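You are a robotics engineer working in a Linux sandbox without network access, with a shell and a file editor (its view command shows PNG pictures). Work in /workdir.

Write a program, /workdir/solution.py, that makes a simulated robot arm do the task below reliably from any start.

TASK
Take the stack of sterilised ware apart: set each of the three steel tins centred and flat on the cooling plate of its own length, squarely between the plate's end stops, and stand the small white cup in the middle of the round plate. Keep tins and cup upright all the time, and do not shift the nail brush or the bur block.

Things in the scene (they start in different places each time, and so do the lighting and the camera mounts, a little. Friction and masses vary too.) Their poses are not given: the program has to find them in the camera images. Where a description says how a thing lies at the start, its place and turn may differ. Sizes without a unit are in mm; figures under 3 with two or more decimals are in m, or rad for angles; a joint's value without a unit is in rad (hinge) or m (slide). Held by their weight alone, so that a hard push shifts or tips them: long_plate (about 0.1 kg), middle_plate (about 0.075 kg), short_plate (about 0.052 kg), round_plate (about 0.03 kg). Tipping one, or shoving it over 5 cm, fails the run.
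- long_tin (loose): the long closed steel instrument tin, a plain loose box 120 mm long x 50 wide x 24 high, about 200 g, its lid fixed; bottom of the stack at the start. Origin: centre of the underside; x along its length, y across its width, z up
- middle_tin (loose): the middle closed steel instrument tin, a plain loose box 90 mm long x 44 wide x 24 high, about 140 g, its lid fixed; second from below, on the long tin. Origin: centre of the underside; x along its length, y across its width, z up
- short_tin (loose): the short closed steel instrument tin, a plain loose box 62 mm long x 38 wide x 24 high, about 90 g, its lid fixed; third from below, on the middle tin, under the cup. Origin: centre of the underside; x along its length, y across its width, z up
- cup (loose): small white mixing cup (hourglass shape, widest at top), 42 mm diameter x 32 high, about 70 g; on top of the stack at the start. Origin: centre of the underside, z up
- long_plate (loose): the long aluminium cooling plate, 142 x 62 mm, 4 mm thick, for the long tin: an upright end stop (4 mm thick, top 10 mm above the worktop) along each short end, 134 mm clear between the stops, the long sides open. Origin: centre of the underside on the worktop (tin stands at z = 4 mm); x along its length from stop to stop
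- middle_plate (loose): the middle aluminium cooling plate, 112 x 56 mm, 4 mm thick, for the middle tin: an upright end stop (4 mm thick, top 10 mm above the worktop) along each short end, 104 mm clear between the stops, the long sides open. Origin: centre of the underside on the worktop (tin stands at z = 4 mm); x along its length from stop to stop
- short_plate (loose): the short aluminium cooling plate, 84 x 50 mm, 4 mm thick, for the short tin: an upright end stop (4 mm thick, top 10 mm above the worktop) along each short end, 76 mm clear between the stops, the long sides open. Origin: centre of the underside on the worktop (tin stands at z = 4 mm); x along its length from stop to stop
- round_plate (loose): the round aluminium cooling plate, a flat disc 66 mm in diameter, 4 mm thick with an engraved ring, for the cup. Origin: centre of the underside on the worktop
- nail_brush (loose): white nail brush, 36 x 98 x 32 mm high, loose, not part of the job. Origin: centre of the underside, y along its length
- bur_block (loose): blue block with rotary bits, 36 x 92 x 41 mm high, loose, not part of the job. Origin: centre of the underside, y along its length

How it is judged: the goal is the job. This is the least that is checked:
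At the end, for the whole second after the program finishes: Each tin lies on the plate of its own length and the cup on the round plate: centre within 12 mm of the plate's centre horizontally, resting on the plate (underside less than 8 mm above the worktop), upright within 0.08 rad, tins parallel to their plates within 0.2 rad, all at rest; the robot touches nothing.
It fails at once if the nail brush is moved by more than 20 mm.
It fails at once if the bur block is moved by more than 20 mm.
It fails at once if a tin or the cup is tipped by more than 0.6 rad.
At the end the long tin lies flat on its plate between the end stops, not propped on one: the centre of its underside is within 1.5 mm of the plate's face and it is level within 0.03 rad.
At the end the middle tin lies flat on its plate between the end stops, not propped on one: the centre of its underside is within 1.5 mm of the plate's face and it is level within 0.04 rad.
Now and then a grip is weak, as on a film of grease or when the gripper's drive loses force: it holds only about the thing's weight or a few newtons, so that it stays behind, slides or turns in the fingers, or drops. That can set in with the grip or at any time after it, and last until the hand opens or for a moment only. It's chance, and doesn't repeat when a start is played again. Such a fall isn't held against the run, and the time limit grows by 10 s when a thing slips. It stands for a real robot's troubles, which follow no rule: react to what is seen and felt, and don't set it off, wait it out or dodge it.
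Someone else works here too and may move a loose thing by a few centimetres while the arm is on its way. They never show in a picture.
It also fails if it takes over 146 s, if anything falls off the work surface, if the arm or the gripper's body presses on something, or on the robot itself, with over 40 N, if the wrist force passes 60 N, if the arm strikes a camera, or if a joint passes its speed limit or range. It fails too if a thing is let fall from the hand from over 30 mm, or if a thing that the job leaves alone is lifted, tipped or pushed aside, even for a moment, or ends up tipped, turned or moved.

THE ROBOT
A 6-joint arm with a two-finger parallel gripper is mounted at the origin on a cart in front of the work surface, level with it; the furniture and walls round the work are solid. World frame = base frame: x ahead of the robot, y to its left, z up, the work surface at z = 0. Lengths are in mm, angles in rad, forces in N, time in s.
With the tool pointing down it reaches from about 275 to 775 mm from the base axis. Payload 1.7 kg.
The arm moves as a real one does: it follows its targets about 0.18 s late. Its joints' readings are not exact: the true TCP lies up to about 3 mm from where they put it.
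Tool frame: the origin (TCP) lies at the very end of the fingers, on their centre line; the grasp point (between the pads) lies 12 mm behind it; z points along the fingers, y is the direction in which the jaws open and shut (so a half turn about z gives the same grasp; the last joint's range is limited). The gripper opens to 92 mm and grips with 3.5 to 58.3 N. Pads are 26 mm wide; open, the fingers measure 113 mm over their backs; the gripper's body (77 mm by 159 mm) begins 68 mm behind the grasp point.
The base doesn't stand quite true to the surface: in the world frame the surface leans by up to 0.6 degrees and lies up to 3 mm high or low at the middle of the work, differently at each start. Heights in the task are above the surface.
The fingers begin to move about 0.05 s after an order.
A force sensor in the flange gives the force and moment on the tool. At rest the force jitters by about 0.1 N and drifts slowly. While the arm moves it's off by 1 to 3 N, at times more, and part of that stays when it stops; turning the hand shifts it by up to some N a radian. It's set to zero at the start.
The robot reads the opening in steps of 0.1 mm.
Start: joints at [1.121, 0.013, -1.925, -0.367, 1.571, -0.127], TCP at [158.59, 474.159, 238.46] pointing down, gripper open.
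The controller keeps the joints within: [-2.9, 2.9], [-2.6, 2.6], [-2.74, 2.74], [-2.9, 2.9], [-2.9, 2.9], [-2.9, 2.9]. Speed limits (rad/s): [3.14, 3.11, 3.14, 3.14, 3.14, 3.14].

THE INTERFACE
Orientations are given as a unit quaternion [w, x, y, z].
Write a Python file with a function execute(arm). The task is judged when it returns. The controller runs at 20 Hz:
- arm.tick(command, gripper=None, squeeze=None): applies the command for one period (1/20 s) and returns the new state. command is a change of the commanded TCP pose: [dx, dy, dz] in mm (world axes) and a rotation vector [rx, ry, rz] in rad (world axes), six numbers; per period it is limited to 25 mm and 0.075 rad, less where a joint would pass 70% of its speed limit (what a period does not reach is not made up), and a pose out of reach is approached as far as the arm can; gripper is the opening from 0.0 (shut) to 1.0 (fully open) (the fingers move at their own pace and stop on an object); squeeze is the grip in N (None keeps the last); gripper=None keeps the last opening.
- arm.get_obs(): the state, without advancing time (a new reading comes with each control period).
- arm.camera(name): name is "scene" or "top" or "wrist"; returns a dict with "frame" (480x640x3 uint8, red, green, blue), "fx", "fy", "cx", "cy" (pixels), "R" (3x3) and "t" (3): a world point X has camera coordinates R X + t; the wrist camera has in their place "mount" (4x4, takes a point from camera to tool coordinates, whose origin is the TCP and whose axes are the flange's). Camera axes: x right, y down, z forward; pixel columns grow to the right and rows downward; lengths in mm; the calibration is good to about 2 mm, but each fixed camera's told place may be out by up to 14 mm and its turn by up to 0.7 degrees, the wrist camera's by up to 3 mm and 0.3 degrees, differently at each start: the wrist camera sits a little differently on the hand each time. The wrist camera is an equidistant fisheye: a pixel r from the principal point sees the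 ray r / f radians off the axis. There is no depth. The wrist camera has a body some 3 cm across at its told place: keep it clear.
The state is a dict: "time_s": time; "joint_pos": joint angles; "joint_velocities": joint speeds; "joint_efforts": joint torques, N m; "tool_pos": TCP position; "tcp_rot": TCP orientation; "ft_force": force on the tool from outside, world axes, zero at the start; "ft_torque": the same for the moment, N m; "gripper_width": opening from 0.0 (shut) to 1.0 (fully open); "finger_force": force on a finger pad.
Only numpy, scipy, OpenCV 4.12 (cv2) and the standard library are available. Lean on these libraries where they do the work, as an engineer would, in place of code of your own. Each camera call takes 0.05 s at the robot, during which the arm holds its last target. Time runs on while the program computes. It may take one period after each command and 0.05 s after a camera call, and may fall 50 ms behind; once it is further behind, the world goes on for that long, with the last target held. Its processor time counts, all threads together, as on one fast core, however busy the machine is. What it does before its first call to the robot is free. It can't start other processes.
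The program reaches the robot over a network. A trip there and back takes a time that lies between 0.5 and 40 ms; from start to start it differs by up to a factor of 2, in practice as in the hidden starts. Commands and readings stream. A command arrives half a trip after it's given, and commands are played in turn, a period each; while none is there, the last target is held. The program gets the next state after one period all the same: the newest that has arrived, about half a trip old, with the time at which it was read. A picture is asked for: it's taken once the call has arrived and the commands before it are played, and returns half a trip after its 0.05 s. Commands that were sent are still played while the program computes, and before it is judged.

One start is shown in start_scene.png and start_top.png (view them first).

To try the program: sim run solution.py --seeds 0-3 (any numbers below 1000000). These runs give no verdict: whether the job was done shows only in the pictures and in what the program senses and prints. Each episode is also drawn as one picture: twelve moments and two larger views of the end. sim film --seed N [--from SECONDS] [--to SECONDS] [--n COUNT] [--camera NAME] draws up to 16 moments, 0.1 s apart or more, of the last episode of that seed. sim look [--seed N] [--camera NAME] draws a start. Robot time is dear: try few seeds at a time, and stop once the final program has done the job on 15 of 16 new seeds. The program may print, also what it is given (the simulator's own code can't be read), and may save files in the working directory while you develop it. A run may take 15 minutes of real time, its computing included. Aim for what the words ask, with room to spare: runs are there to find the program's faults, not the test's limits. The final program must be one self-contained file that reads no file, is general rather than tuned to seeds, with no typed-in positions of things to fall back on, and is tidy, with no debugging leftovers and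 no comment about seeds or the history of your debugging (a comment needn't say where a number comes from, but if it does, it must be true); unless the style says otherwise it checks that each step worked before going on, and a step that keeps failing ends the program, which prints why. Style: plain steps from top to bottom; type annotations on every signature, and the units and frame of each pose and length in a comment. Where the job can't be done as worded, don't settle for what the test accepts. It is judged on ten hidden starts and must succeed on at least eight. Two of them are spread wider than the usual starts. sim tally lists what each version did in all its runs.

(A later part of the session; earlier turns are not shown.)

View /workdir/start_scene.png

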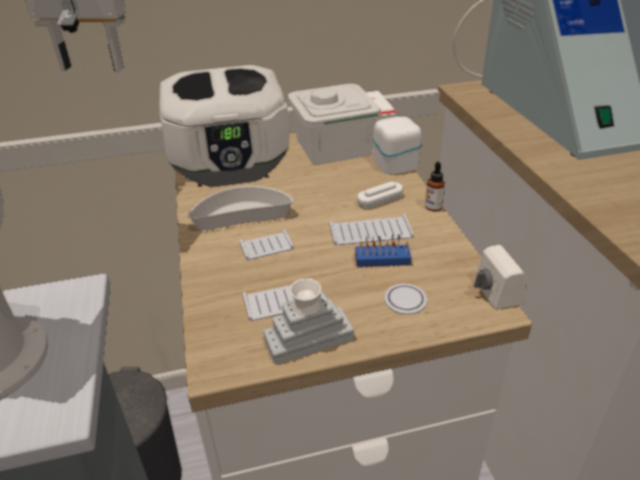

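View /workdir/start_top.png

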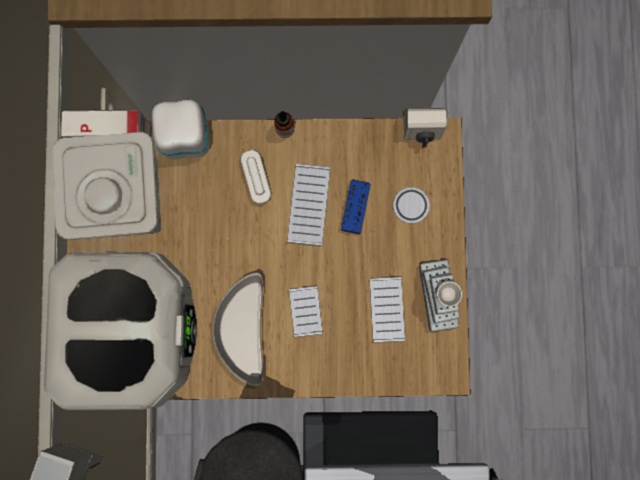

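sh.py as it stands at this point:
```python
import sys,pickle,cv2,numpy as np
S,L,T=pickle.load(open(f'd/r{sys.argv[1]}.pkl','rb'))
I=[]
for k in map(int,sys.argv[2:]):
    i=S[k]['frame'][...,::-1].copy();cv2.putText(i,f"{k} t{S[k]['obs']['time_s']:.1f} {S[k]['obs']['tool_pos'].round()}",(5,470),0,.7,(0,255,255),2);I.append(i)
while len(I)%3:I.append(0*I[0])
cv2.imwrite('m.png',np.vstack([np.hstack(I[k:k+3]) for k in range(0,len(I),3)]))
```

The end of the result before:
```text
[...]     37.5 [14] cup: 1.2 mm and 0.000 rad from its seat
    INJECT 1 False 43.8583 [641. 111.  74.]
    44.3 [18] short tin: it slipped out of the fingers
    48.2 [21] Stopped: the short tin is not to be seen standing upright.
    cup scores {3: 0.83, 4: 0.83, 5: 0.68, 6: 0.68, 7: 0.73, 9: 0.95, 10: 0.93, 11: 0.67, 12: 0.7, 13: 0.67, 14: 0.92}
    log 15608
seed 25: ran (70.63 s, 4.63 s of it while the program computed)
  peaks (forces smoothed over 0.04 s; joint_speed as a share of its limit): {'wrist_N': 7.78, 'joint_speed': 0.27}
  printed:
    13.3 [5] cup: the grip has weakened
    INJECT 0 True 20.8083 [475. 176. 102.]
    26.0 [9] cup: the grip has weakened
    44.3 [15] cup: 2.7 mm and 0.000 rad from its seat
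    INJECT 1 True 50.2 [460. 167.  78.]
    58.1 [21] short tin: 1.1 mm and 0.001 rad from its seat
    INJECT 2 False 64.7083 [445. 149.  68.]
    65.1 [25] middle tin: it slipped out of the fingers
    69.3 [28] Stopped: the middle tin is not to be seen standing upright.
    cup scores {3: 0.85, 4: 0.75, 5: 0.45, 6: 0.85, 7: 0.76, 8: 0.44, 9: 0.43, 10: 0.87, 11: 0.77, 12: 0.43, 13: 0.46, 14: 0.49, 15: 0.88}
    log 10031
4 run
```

```bash
cd /workdir; python3 sh.py 9431 21 22 23; cp m.png m1.png;  python3 sh.py 15608 18 19 20; cp m.png m2.png; python3 sh.py 10031 25 26 27; python3 -c "
import cv2,numpy as np
cv2.imwrite('m.png',np.vstack([cv2.imread(f) for f in ('m1.png','m2.png','m.png')]))"; sim film --seed 24 --from 43.7 --to 44.6 --n 9 --camera wrist
```

View /workdir/m.png

```text
picture: /workdir/pics/part_1_24.png
```

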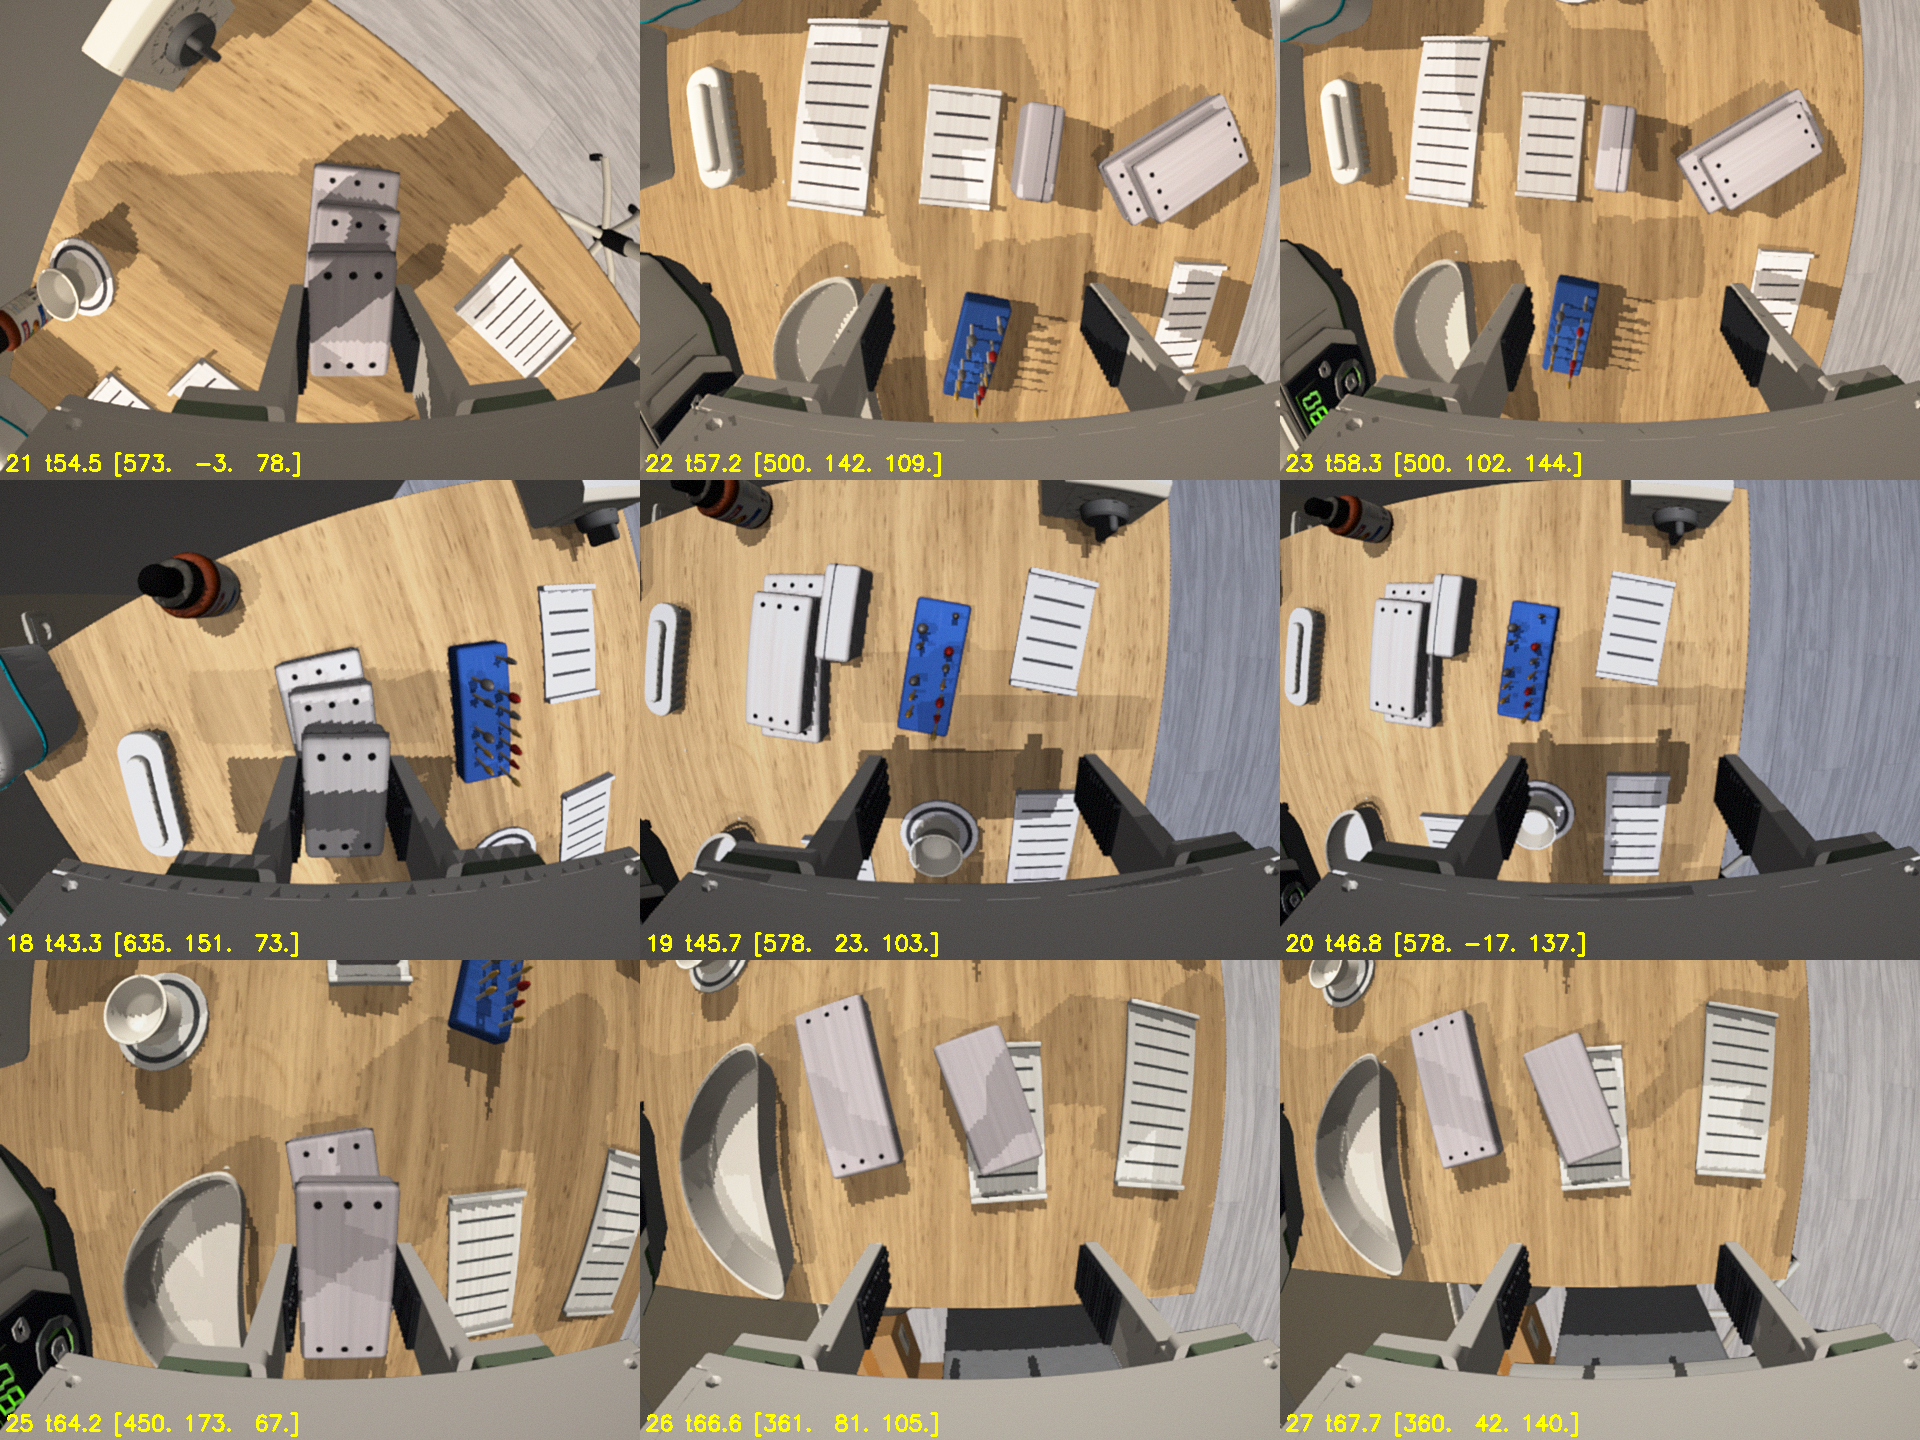

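```bash
cd /workdir; sed -n '1,/^# -* the scene/p' solution.py; awk 'length>120{print FILENAME": "FNR": "length}' solution.py
```

```text
"""Take the stack apart: set the cup and the three tins each on its own cooling plate.

The top camera gives a rough map, the wrist camera every pose that the hand acts on. Each thing is
looked at, gripped, checked in the hand, carried, set down by touch and looked at again.

Lengths are in mm, angles in rad, forces in N, times in s. A pose is a 4x4 matrix that takes a
thing's own coordinates to the world (base) frame, unless a comment names another frame. A thing's
origin is the centre of its underside, with x along its length. The hand frame is the tool frame
turned half a turn about x: origin at the TCP, z up, the jaws along y, the wrist camera towards +x.
"""
from __future__ import annotations

import itertools
from collections.abc import Callable
from dataclasses import dataclass
from functools import cached_property
from typing import Any

import cv2
import numpy as np
from scipy import ndimage
from scipy.optimize import least_squares
from scipy.spatial.distance import cdist
from scipy.spatial.transform import Rotation

Array = np.ndarray


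@dataclass(frozen=True)
class Shape:
    """A box or an upright disc; sizes in mm."""
    name: str
    length: float
    width: float
    height: float
    is_round: bool = False
    ribs: int = 0  # dark lines across a plate's face


CUP = Shape("cup", 42, 42, 32, is_round=True)
SHORT_TIN = Shape("short tin", 62, 38, 24)
MIDDLE_TIN = Shape("middle tin", 90, 44, 24)
LONG_TIN = Shape("long tin", 120, 50, 24)
STACK = (CUP, SHORT_TIN, MIDDLE_TIN, LONG_TIN)  # from the top down
PLATE_OF = {
    CUP: Shape("round plate", 66, 66, 4, is_round=True),
    SHORT_TIN: Shape("short plate", 84, 50, 10, ribs=4),
    MIDDLE_TIN: Shape("middle plate", 112, 56, 10, ribs=6),
    LONG_TIN: Shape("long plate", 142, 62, 10, ribs=8),
}
BRUSH = Shape("nail brush", 98, 36, 32)
BUR_BLOCK = Shape("bur block", 92, 36, 41)

# Markings, mm in each thing's own frame.
PLATE_FACE = 4.0     # height of a plate's face
RIB_PITCH = 15.0
RIB_INSET = 6.0      # from a rib's ends to the plate's sides
RING_RADIUS = 25.8   # the round plate's dark ring
HOLE_INSET = 8.0     # from a lid's ends to its two rows of three holes
HOLE_PITCH = 0.28    # share of the lid's width
# The cup's circles: radius, height, and which side is brighter (+1 outer, -1 inner, 0 either).
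CUP_CIRCLES = ((20.4, 32.0, 0), (18.5, 32.0, 1), (11.9, 17.0, -1))

# The workplace, mm in the world frame.
MAP_CENTRE = (520.0, 130.0)  # the map is a square that covers the free part of the worktop
MAP_REACH = 310.0
MAP_STEP = 2.0
OVERVIEW = (480.0, 110.0, 280.0)  # TCP from which the wrist camera sees the whole work area
LOOK_MAX_Y = 225.0      # keeps a stepped-back hand away from the fixtures
LOOK_MIN_X = 300.0      # keeps it within the arm's reach
# Tall fixtures along the left, which extend away in +y: x from, x to, y from, top above the worktop.
FIXTURES = np.array([
    (280, 460, 335, 200), (460, 485, 358, 200), (485, 510, 378, 200), (510, 532, 396, 200),  # the appliance
    (560, 750, 397, 102), (560, 750, 415, 114),  # the rim and the lid of the grey tub
    (703, 790, 318, 102),                        # the white box
], float)
# The underside of the gripper's body and of the wrist camera, mm in the hand frame.
HAND_POINTS = np.array([*itertools.product((-38, 0, 38), (-80, -40, 40, 80), (80,)), (96, -5, 146), (96, 25, 146)], float)

# Handling.
PERIOD = 0.05           # s
JAW_SPAN = 92.0         # mm
JAW_MARGIN = 16.0       # mm of opening beyond a thing's width
TIP_HEIGHT = 7.0        # mm from a gripped thing's underside up to the fingertips
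CLEARANCE = 17.0        # mm over whatever the hand or its load passes
GRIP_FORCE = 30.0       # N
TOUCH_FORCE = 3.5       # N that count as touch-down
TOUCH_SPEED = 9.0       # mm/s
KNOCK_FORCE = 10.0      # N that stop any other move
SLIP_LIMIT = 3.0        # mm that a thing may shift in the fingers
SEATED_OFFSET = 4.0     # mm from the plate's centre
SEATED_ANGLE = 0.05     # rad of turn against the plate
MAX_LEAN = 0.28         # rad that the hand may lean sideways to keep its body off a fixture
ATTEMPTS = 6


class Setback(Exception):
    """A step did not work; the thing is looked for and tried again."""


class Failure(Exception):
    """The job cannot go on."""


# ---------------------------------------------------------------- geometry

def make_pose(position: Any, yaw: float = 0.0, roll: float = 0.0) -> Array:
    pose = np.eye(4)
    pose[:3, :3] = Rotation.from_euler("ZX", [yaw, roll]).as_matrix()
    pose[:3, 3] = position
    return pose


def transform(pose: Array, points: Array) -> Array:
    return points @ pose[:3, :3].T + pose[:3, 3]


def yaw_of(pose: Array) -> float:
    return float(np.arctan2(pose[1, 0], pose[0, 0]))


def turned_towards(pose: Array, yaw: float) -> Array:
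    """The pose, or the same after a half turn, whichever is nearer to the given yaw."""
    return pose if np.cos(yaw_of(pose) - yaw) >= 0 else pose @ make_pose((0, 0, 0), np.pi)


def at_height(pose: Array, z: float) -> Array:
    raised = pose.copy()
    raised[2, 3] = z
    return raised


def flat_grid(centre: Any, z: float, reach: float, step: float) -> Array:
    """A square of level points round centre (x, y); columns run along x and rows along y."""
    offsets = step * np.arange(-round(reach / step), round(reach / step) + 1)
    x, y = np.meshgrid(centre[0] + offsets, centre[1] + offsets)
    return np.stack([x, y, np.full_like(x, z)], axis=-1)


def outside_by(shape: Shape, local: Array) -> Array:
    """How far points in a thing's frame lie outside its footprint, mm; negative inside."""
    x, y = local[..., 0], local[..., 1]
    if shape.is_round:
        return np.hypot(x, y) - shape.width / 2
    return np.maximum(np.abs(x) - shape.length / 2, np.abs(y) - shape.width / 2)


# ---------------------------------------------------------------- pictures

class View:
    """One picture, the pose of its camera, and the parts of it that are known to be covered."""

    def __init__(self, shot: dict, camera: Array, fisheye: bool) -> None:
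        self.camera = camera
        self.fisheye = fisheye
        self.focal = np.array([shot["fx"], shot["fy"]])   # pixels
        self.centre = np.array([shot["cx"], shot["cy"]])  # pixels
        red, green, blue = cv2.split(cv2.GaussianBlur(shot["frame"].astype(np.float32), (0, 0), 0.6) + 4)
        # Logarithms make a contrast the same in light and in shadow.
        self.light = np.log(red + green + blue)
        self.warmth = np.log(red / blue)  # high on wood, low on metal
        self.visible = np.ones_like(self.light)

    def project(self, points: Array) -> Array:
        """World points to pixels."""
        local = transform(np.linalg.inv(self.camera), points)
        if self.fisheye:
            radius = np.hypot(local[..., :1], local[..., 1:2]) + 1e-9
            scale = np.arctan2(radius, local[..., 2:]) / radius
        else:
            scale = 1 / local[..., 2:]
        return self.centre + self.focal * scale * local[..., :2]

    def sample(self, image: Array, points: Array) -> Array:
        """The image's values at a 2-D array of world points; zero beyond the picture."""
        return cv2.remap(image, self.project(points).astype(np.float32), None, cv2.INTER_LINEAR)

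    def slide_to(self, points: Array, z: Any) -> Array:
        """World points moved along their lines of sight to the height z."""
        eye = self.camera[:3, 3]
        return eye + (points - eye) * ((z - eye[2]) / (points[..., 2] - eye[2]))[..., None]

    def hide(self, pose: Array, corners: Any) -> None:
        """Mark the picture as covered by a convex body, given by its corners in the pose's frame."""
        corners = np.array(list(corners), float)
        midpoints = ((corners[:, None] + corners) / 2).reshape(-1, 3)  # straight edges curve in a fisheye
        outline = cv2.convexHull(self.project(transform(pose, midpoints)).round().astype(np.int32))
        cv2.fillConvexPoly(self.visible, outline, 0.0)

    def hide_item(self, item: Shape, pose: Array) -> None:
        x, y = item.length / 2 + 1, item.width / 2 + 1
        if item.is_round:
            footprint = [(x * np.cos(a), y * np.sin(a)) for a in np.linspace(0, 2 * np.pi, 16)]
        else:
            footprint = list(itertools.product((-x, x), (-y, y)))
        self.hide(pose, [(*point, z) for point in footprint for z in (0, item.height)])

    @cached_property
    def wood(self) -> float:
        """The warmth of the worktop in this picture."""
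        grid = flat_grid(MAP_CENTRE, 0, 240, 8)
        return float(np.percentile(self.sample(self.warmth, grid)[self.sample(self.visible, grid) > 0.99], 75))

    def plan(self, grid: Array, step: float) -> tuple[Array, Array]:
        """Greyness (+1 metal, -1 wood) and dark markings (0..1) on a flat grid; 0 where covered."""
        seen = self.sample(self.visible, grid) > 0.99
        warmth, light = self.sample(self.warmth, grid), self.sample(self.light, grid)
        grey = np.clip((self.wood - warmth - 0.3) / 0.15, -1, 1)
        size = 2 * round(3 / step) + 1
        marks = cv2.morphologyEx(light, cv2.MORPH_BLACKHAT, np.ones((size, size), np.uint8))
        return (grey * seen).astype(np.float32), np.clip(marks / 0.5, 0, 1) * seen


def off_marking(plate: Shape, local: Array) -> Array:
    """Distance, mm, from points in a plate's frame to the middle of its nearest rib or its ring."""
    if plate.is_round:
        return np.abs(np.hypot(local[..., 0], local[..., 1]) - RING_RADIUS)
    return np.abs(local[..., :1] - rib_positions(plate)).min(axis=-1)


def rib_positions(plate: Shape) -> Array:
    return RIB_PITCH * (np.arange(plate.ribs) - (plate.ribs - 1) / 2)


def match_shape(shape: Shape, grey: Array, marks: Array, grid: Array, step: float) -> tuple[Array, float]:
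    """The pose on a flat grid at which a shape's outline and markings fit best, and its score."""
    reach = np.hypot(shape.length, shape.width) / 2 + 6
    patch = flat_grid((0, 0), 0, reach, step)
    border = len(patch) // 2
    features = np.pad(np.dstack([grey, marks]), ((border, border), (border, border), (0, 0)))
    best_score, best_pose = -np.inf, np.eye(4)
    for yaw in [0.0] if shape.is_round else np.arange(-np.pi / 2, np.pi / 2, 0.07):
        local = transform(make_pose((0, 0, 0), -yaw), patch)
        outside = outside_by(shape, local)
        outline = np.where(outside < -5, 0.1, -np.sign(outside) * (outside < 5))
        marking = np.zeros_like(outline)
        if shape in PLATE_OF.values():
            face = outside < (-2 if shape.is_round else -RIB_INSET)
            marking = np.exp(-(off_marking(shape, local) / 1.8) ** 2) * face
            marking = (marking - marking[face].mean()) * face
            marking /= marking.clip(0).sum()
        template = np.dstack([outline / np.abs(outline).sum(), marking]).astype(np.float32)
        _, score, _, (column, row) = cv2.minMaxLoc(cv2.matchTemplate(features, template, cv2.TM_CCORR))
        if score > best_score:
            best_score, best_pose = score, make_pose(grid[row, column], yaw)
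    return best_pose, best_score


# ---------------------------------------------------------------- plates

def plate_probes(plate: Shape, eye: Array) -> list[tuple[Array, Array]]:
    """Points and normals, in the plate's frame, on its ends, its sides and its markings.

    The outline is the upper or the lower edge, as seen from the eye (plate's frame).
    """
    if plate.is_round:
        angles = np.linspace(0, 2 * np.pi, 48, endpoint=False)
        radial = np.column_stack([np.cos(angles), np.sin(angles), np.zeros_like(angles)])
        is_end = np.abs(radial[:, 0]) > 0.75
        groups = [(radial[part] * plate.width / 2, radial[part]) for part in (is_end, ~is_end)]
        marking = (radial * RING_RADIUS, radial)
    else:
        x, y = plate.length / 2, plate.width / 2
        ends = np.array([(s * x, v, 0) for s in (-1, 1) for v in np.linspace(5 - y, y - 5, 9)])
        sides = np.array([(u, s * y, 0) for s in (-1, 1) for u in np.arange(7 - x, x - 6, 3.5)])
        ribs = np.array([(u, v, 0) for u in rib_positions(plate) for v in np.linspace(10 - y, y - 10, 4)])
        groups = [(ends, np.sign(ends) * (1, 0, 0)), (sides, np.sign(sides) * (0, 1, 0))]
        marking = (ribs, np.tile((1.0, 0, 0), (len(ribs), 1)))
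    for (points, normals), top in zip(groups, (plate.height, PLATE_FACE)):
        points[:, 2] = np.where(np.sum((eye - points) * normals, axis=1) > 0, 0, top)
    marking[0][:, 2] = PLATE_FACE
    return [*groups, marking]


def track_plate(view: View, plate: Shape, guess: Array) -> Array | None:
    """A plate's pose from its visible outline and markings, if it lies within about 5 mm of the guess."""
    pose = guess
    for reach in (6.0, 3.0, 2.0):
        along = np.arange(-reach, reach + 0.01, 0.25)
        groups = plate_probes(plate, transform(np.linalg.inv(pose), view.camera[:3, 3]))
        rows, supported = [], True
        for (points, normals), is_marking in zip(groups, (False, False, True)):
            lines = transform(pose, points[:, None] + along[:, None] * normals[:, None])
            shift = (normals @ pose[:3, :3].T)[:, None]
            if is_marking:
                before, middle, after = (view.sample(view.light, lines + k * shift) for k in (-2.5, 0, 2.5))
                contrast = np.minimum(before, after) - middle
            else:
                contrast = view.sample(view.warmth, lines + 1.2 * shift) - view.sample(view.warmth, lines - 1.2 * shift)
            visible = view.sample(view.visible, lines) > 0.5
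            seen = visible[:, np.abs(along) <= (2.0 if is_marking else 0.5)].all(axis=1)
            contrast *= visible
            peak = contrast.max(axis=1, keepdims=True)
            weights = np.clip(contrast - 0.7 * peak, 1e-9, None)
            offsets = weights @ along / weights.sum(axis=1)
            found = seen & (peak[:, 0] > 0.22)
            if not is_marking:
                close = np.sum(found & (np.abs(offsets) < 1.2))
                supported &= close >= max(3, 0.6 * seen.sum())
            measured = transform(pose, points + offsets[:, None] * normals)
            noise = np.full((len(points), 1), 0.15 if is_marking else 0.6)  # mm
            rows.append(np.hstack([points, normals, measured, noise])[found])
        points, normals, measured, noise = np.split(np.vstack(rows), (3, 6, 9), axis=1)

        def misfit(values: Array) -> Array:
            trial = make_pose(values[:3], values[3])
            local = transform(np.linalg.inv(trial), view.slide_to(measured, values[2] + points[:, 2]))
            errors = np.sum((local - points) * normals, axis=1) / noise[:, 0]
            return np.r_[errors, (values - (*guess[:3, 3], yaw_of(guess))) / (20, 20, 2, 0.5)]

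        fitted = least_squares(misfit, [*pose[:3, 3], yaw_of(pose)], loss="soft_l1", x_scale=(1, 1, 1, 0.02)).x
        pose = make_pose(fitted[:3], fitted[3])
    return pose if supported else None


def find_plate(view: View, plate: Shape, guess: Array, reach: float = 65.0) -> Array | None:
    """A plate's pose, sought up to reach mm round the guess."""
    step = 1.5
    grid = flat_grid(guess[:2, 3], guess[2, 3] + PLATE_FACE, reach + plate.length / 2, step)
    rough, _ = match_shape(plate, *view.plan(grid, step), grid, step)
    return track_plate(view, plate, at_height(rough, guess[2, 3]))


# ---------------------------------------------------------------- tins and cup

def lid_holes(tin: Shape) -> Array:
    """The six holes of a lid in the tin's frame: the +x row, then the -x row."""
    return np.array([(end * (tin.length / 2 - HOLE_INSET), k * HOLE_PITCH * tin.width, tin.height)
                     for end in (1, -1) for k in (-1, 0, 1)])


def dark_spots(view: View, centre: Array, z: float, reach: float) -> Array:
    """Hole-sized dark spots within reach mm of centre (x, y), as world points at the height z."""
    step = 0.5
    grid = flat_grid(centre, z, reach, step)
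    light = view.sample(view.light, grid)
    ring = cv2.circle(np.zeros((15, 15), np.uint8), (7, 7), 7, 1)
    depth = cv2.erode(light, ring) - light - 0.45
    labels, count = ndimage.label(depth > 0)
    cells = np.array(ndimage.center_of_mass(depth, labels, range(1, count + 1))).reshape(-1, 2)
    return grid[0, 0] + step * np.column_stack([cells[:, 1], cells[:, 0], np.zeros(count)])


def track_tin(view: View, tin: Shape, guess: Array, height_doubt: float) -> Array | None:
    """The pose of a tin close to the guess, from at least three of its holes.

    height_doubt is the uncertainty of the guess's height in mm. An error in height shows as a shift
    along the tin, so a hole is sought farther along (12 mm) than across (5 mm).
    """
    z = guess[2, 3] + tin.height
    spots = dark_spots(view, guess[:2, 3], z, tin.length / 2 + 20)
    if len(spots) < 3:
        return None
    expected = view.slide_to(transform(guess, lid_holes(tin)), z)
    gaps = cdist(*((points @ guess[:3, :2]) / (12, 5) for points in (expected, spots)))
    matched = gaps.min(axis=1) < 1
    if matched.sum() < 3:
        return None

    def misfit(values: Array) -> Array:
        holes = transform(guess @ make_pose(values[:3], values[3]), lid_holes(tin))
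        errors = (view.slide_to(holes, z) - spots[gaps.argmin(axis=1)])[matched, :2]
        return np.r_[errors.ravel() / 0.4, values[2] / height_doubt, values[3] / 0.05]

    result = least_squares(misfit, np.zeros(4), loss="soft_l1", x_scale=(1, 1, 1, 0.02))
    return guess @ make_pose(result.x[:3], result.x[3]) if result.cost < 6 * matched.sum() else None


def find_tin(view: View, tin: Shape, guess: Array, surface: float, reach: float) -> Array | None:
    """The pose of a tin with a bare lid within reach mm of the guess, at any turn and level."""
    z, eye_z = guess[2, 3] + tin.height, view.camera[2, 3]
    spots = dark_spots(view, guess[:2, 3], z, reach + tin.length / 2) @ (1, 1j, 0)  # x + iy
    model = lid_holes(tin) @ (1, 1j, 0)
    # Any two spots may be a pair of opposite holes; that fixes the turn, the scale and so the height.
    first, second, hole = np.indices((len(spots), len(spots), 3)).reshape(3, -1)
    factors = (spots[first] - spots[second]) / (model[hole] - model[hole + 3])
    centres = spots[first] - factors * model[hole]
    lid_z = eye_z - (eye_z - z) / (np.abs(factors) + 1e-9)
    possible = np.flatnonzero(np.abs(lid_z - surface - 2 * tin.height) < tin.height + 14)
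    if not len(possible):
        return None
    predicted = centres[possible, None] + factors[possible, None] * model
    errors = np.abs(predicted[..., None] - spots).min(axis=2).clip(max=2.5)  # mm
    closest = np.sum(errors ** 2, axis=1).argmin()
    if np.sum(errors[closest] < 2.5) < 5:  # the edge of a shadow may swallow a hole
        return None
    best = possible[closest]
    lid = view.slide_to(np.array([centres[best].real, centres[best].imag, z]), lid_z[best])
    return track_tin(view, tin, make_pose(lid - (0, 0, tin.height), np.angle(factors[best])), 10)


def match_cup(view: View, guess: Array, reach: float) -> tuple[Array, float]:
    """The best place for the cup's circles within reach mm of the guess, at its height; score up to 1."""
    step = 0.5
    patch = flat_grid((0, 0), 0, CUP.width / 2 + 2, step)
    radius = np.hypot(patch[..., 0], patch[..., 1])
    angle = np.arctan2(patch[..., 1], patch[..., 0])
    border = len(patch) // 2
    centres = flat_grid(guess[:2, 3], guess[2, 3] + CUP.height, reach, step)
    grid = flat_grid(guess[:2, 3], guess[2, 3] + CUP.height, (len(centres) // 2 + border) * step, step)
    grey, _ = view.plan(grid, step)
    disc = (radius < CUP.width / 2 - 2).astype(np.float32)
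    wood = cv2.matchTemplate((-grey).clip(0), disc / disc.sum(), cv2.TM_CCORR)
    fits = []
    for circle_radius, height, polarity in CUP_CIRCLES:
        # Each circle is sought in its own plane, so that its parallax counts.
        points = grid - (0, 0, CUP.height - height)
        light = cv2.GaussianBlur(view.sample(view.light, points), (0, 0), 0.8)
        slope_y, slope_x = np.gradient(light)
        direction = (slope_x + 1j * slope_y) / np.sqrt(slope_x ** 2 + slope_y ** 2 + 0.006 ** 2)
        band = np.exp(-((radius - circle_radius) / step) ** 2)
        wanted = polarity * np.exp(1j * angle) if polarity else np.exp(2j * angle)
        seen = direction if polarity else direction ** 2
        wanted *= band / band.sum()
        fits.append(cv2.matchTemplate(np.dstack([seen.real, seen.imag]).astype(np.float32),
                                      np.dstack([wanted.real, wanted.imag]).astype(np.float32), cv2.TM_CCORR))
    # The worst circle counts most, or the round plate's ring would pass for the cup.
    scores = 0.4 * np.mean(fits, axis=0) + 0.6 * np.min(fits, axis=0) - wood
    _, score, _, (column, row) = cv2.minMaxLoc(scores)
    return make_pose((*centres[row, column, :2], guess[2, 3])), score


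def find_cup(view: View, guess: Array, heights: Any, reach: float, least_score: float = 0.6) -> Array | None:
    """The pose of the upright cup within reach mm of the guess, its underside at one of the world heights."""
    pose, score = max((match_cup(view, at_height(guess, z), reach) for z in heights), key=lambda found: found[1])
    return pose if score > least_score else None


def triangulate(item: Shape, pose: Array, view: View, second_pose: Array, second_view: View) -> Array | None:
    """The item's pose from two sightings of its top; None if they cannot be of the same place."""
    tops = [seen[:3, 3] + (0, 0, item.height) for seen in (pose, second_pose)]
    rises = np.arange(-9, 9.1, 0.25)  # mm, from the first sighting's height
    first, second = view.slide_to(tops[0], tops[0][2] + rises), second_view.slide_to(tops[1], tops[0][2] + rises)
    gaps = np.linalg.norm(first - second, axis=1)
    best = np.argmin((gaps / 0.6) ** 2 + (rises / 2.5) ** 2)
    if gaps[best] > 3:
        return None
    return make_pose((first[best] + second[best]) / 2 - (0, 0, item.height), yaw_of(second_pose))


# ---------------------------------------------------------------- the robot

class Robot:
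    """Smooth, guarded moves of the hand frame, the jaws and the cameras."""

    FLIP = np.diag([1.0, -1.0, -1.0, 1.0])  # between the tool frame and the hand frame

    def __init__(self, arm: Any) -> None:
        self.arm = arm
        self.state = arm.get_obs()
        self.target = self.pose()              # the commanded pose of the hand
        self.camera_shift = 0.0                # mm along the hand's y, added to the camera's told place
        self.grip_width: float | None = None   # mm, while a thing is held

    def pose(self) -> Array:
        w, x, y, z = self.state["tcp_rot"]
        tool = make_pose(self.state["tool_pos"])
        tool[:3, :3] = Rotation.from_quat([x, y, z, w]).as_matrix()
        return tool @ self.FLIP

    def width(self) -> float:
        return self.state["gripper_width"] * JAW_SPAN

    def force(self) -> Array:
        return np.array(self.state["ft_force"])

    def grip_is_weak(self) -> bool:
        return self.state["finger_force"] < GRIP_FORCE / 2

    def step(self, target: Array) -> None:
        """Command the hand to a nearby pose for one period."""
        turn = Rotation.from_matrix(target[:3, :3] @ self.target[:3, :3].T).as_rotvec()
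        self.state = self.arm.tick(np.r_[target[:3, 3] - self.target[:3, 3], turn])
        self.target = target
        if self.grip_width is not None and self.width() < self.grip_width - 6:
            self.grip_width = None
            self.step(at_height(target, max(target[2, 3], self.pose()[2, 3])))
            raise Setback("it slipped out of the fingers")

    def back_off(self) -> None:
        """Bring the command, which runs ahead of the hand, back to just above the hand."""
        way = self.pose()[:3, 3] + (0, 0, 2) - self.target[:3, 3]
        count = int(np.linalg.norm(way) / 15) + 1
        for _ in range(count):
            self.step(make_pose(way / count) @ self.target)

    def settle(self) -> None:
        """Wait until the hand has come to rest."""
        for count in range(20):
            before = self.pose()
            self.step(self.target)
            change = self.pose() - before
            if count >= 2 and np.abs(change[:3, 3]).max() < 0.2 and np.abs(change[:3, :3]).max() < 0.001:
                return

    def follow(self, path: Array, goal: Array, speed: float, can_put_down: Callable[[], bool] | None = None) -> None:
        """Move along a line of world points to the goal pose, at up to speed mm/s.

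        The move is broken off at a knock, and when the grip is weak at a place where can_put_down holds.
        """
        start, calm = self.target, self.force()
        turn = Rotation.from_matrix(goal[:3, :3] @ start[:3, :3].T).as_rotvec()
        travelled = np.r_[0, np.cumsum(np.linalg.norm(np.diff(path, axis=0), axis=1) + 1e-9)]
        duration = max(1.57 * travelled[-1] / speed, np.sqrt(travelled[-1] / 100), 1.3 * np.linalg.norm(turn), 0.2)
        for share in (1 - np.cos(np.linspace(0, np.pi, int(duration / PERIOD) + 2)[1:])) / 2:
            pose = make_pose([np.interp(share * travelled[-1], travelled, axis) for axis in path.T])
            pose[:3, :3] = Rotation.from_rotvec(share * turn).as_matrix() @ start[:3, :3]
            self.step(pose)
            if np.linalg.norm(self.force() - calm) > KNOCK_FORCE:
                self.back_off()
                raise Setback("the hand met something")
            if can_put_down is not None and self.grip_is_weak() and can_put_down():
                raise Setback("the grip has weakened")
            calm += 0.1 * (self.force() - calm)
        self.settle()
        if np.linalg.norm(self.pose()[:3, 3] - goal[:3, 3]) > 5:
            self.target = self.pose()
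            raise Setback("the hand did not get there")

    def move(self, goal: Array, speed: float = 350.0, can_put_down: Callable[[], bool] | None = None) -> None:
        self.follow(np.array([self.target[:3, 3], goal[:3, 3]]), goal, speed, can_put_down)

    def rise(self, z: float) -> None:
        if z > self.target[2, 3] + 1:
            self.move(at_height(self.target, z), 200)

    def lower_until_touch(self, due: float, speed: float) -> bool:
        """Go straight down at up to speed mm/s, ever slower towards the world height due; True on touch."""
        calm = self.force()[2]
        for count in itertools.count(1):
            push = self.force()[2] - calm
            if push > TOUCH_FORCE:
                self.step(at_height(self.target, self.pose()[2, 3]))
                return True
            if self.target[2, 3] < due - 9:
                return False
            calm += 0.1 * push
            pace = np.clip(1.1 * (self.target[2, 3] - due), TOUCH_SPEED, speed) * min(1, count / 4)  # mm/s
            self.step(make_pose((0, 0, -pace * PERIOD)) @ self.target)

    def order_jaws(self, opening: float) -> None:
        """Start the jaws towards an opening in mm."""
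        self.grip_width = None
        self.state = self.arm.tick(np.zeros(6), gripper=opening / JAW_SPAN, squeeze=GRIP_FORCE)

    def set_jaws(self, opening: float) -> None:
        """Move the jaws towards an opening in mm and wait until they stop."""
        self.order_jaws(opening)
        for count in range(30):
            before = self.width()
            self.step(self.target)
            if count >= 4 and abs(self.width() - before) < 0.15:
                return

    def top_view(self) -> View:
        shot = self.arm.camera("top")
        to_camera = make_pose(shot["t"])
        to_camera[:3, :3] = shot["R"]
        return View(shot, np.linalg.inv(to_camera), fisheye=False)

    def wrist_view(self) -> View:
        shot = self.arm.camera("wrist")
        self.state = self.arm.get_obs()
        hand = self.pose()
        view = View(shot, hand @ make_pose((0, self.camera_shift, 0)) @ self.FLIP @ shot["mount"], fisheye=True)
        inner = self.width() / 2 - 1
        for side in (-1, 1):  # the fingers, as wedges in the hand frame
            view.hide(hand, [(x * depth, side * y, z) for z, depth, thickness in ((-2, 15, 13), (64, 19, 24))
                             for x in (-1, 1) for y in (inner, inner + thickness)])
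        view.visible[395:] = 0  # the gripper's body fills the lowest rows
        return view

    def align_camera(self) -> None:
        """Correct the wrist camera's sideways error by the dark seam between the shut pads."""
        view = self.wrist_view()
        across, up = np.meshgrid(np.arange(-9, 9.01, 0.2), np.arange(12.0, 30.0))  # mm, hand frame
        seam = transform(self.pose(), np.dstack([np.full_like(up, 11), across, up]))
        light = view.sample(view.light, seam).mean(axis=0)
        darkness = np.clip((light.max() + light.min()) / 2 - light, 0, None)
        self.camera_shift -= float(np.average(across[0], weights=darkness + 1e-9))


# ---------------------------------------------------------------- the scene
solution.py: 78: 122
```

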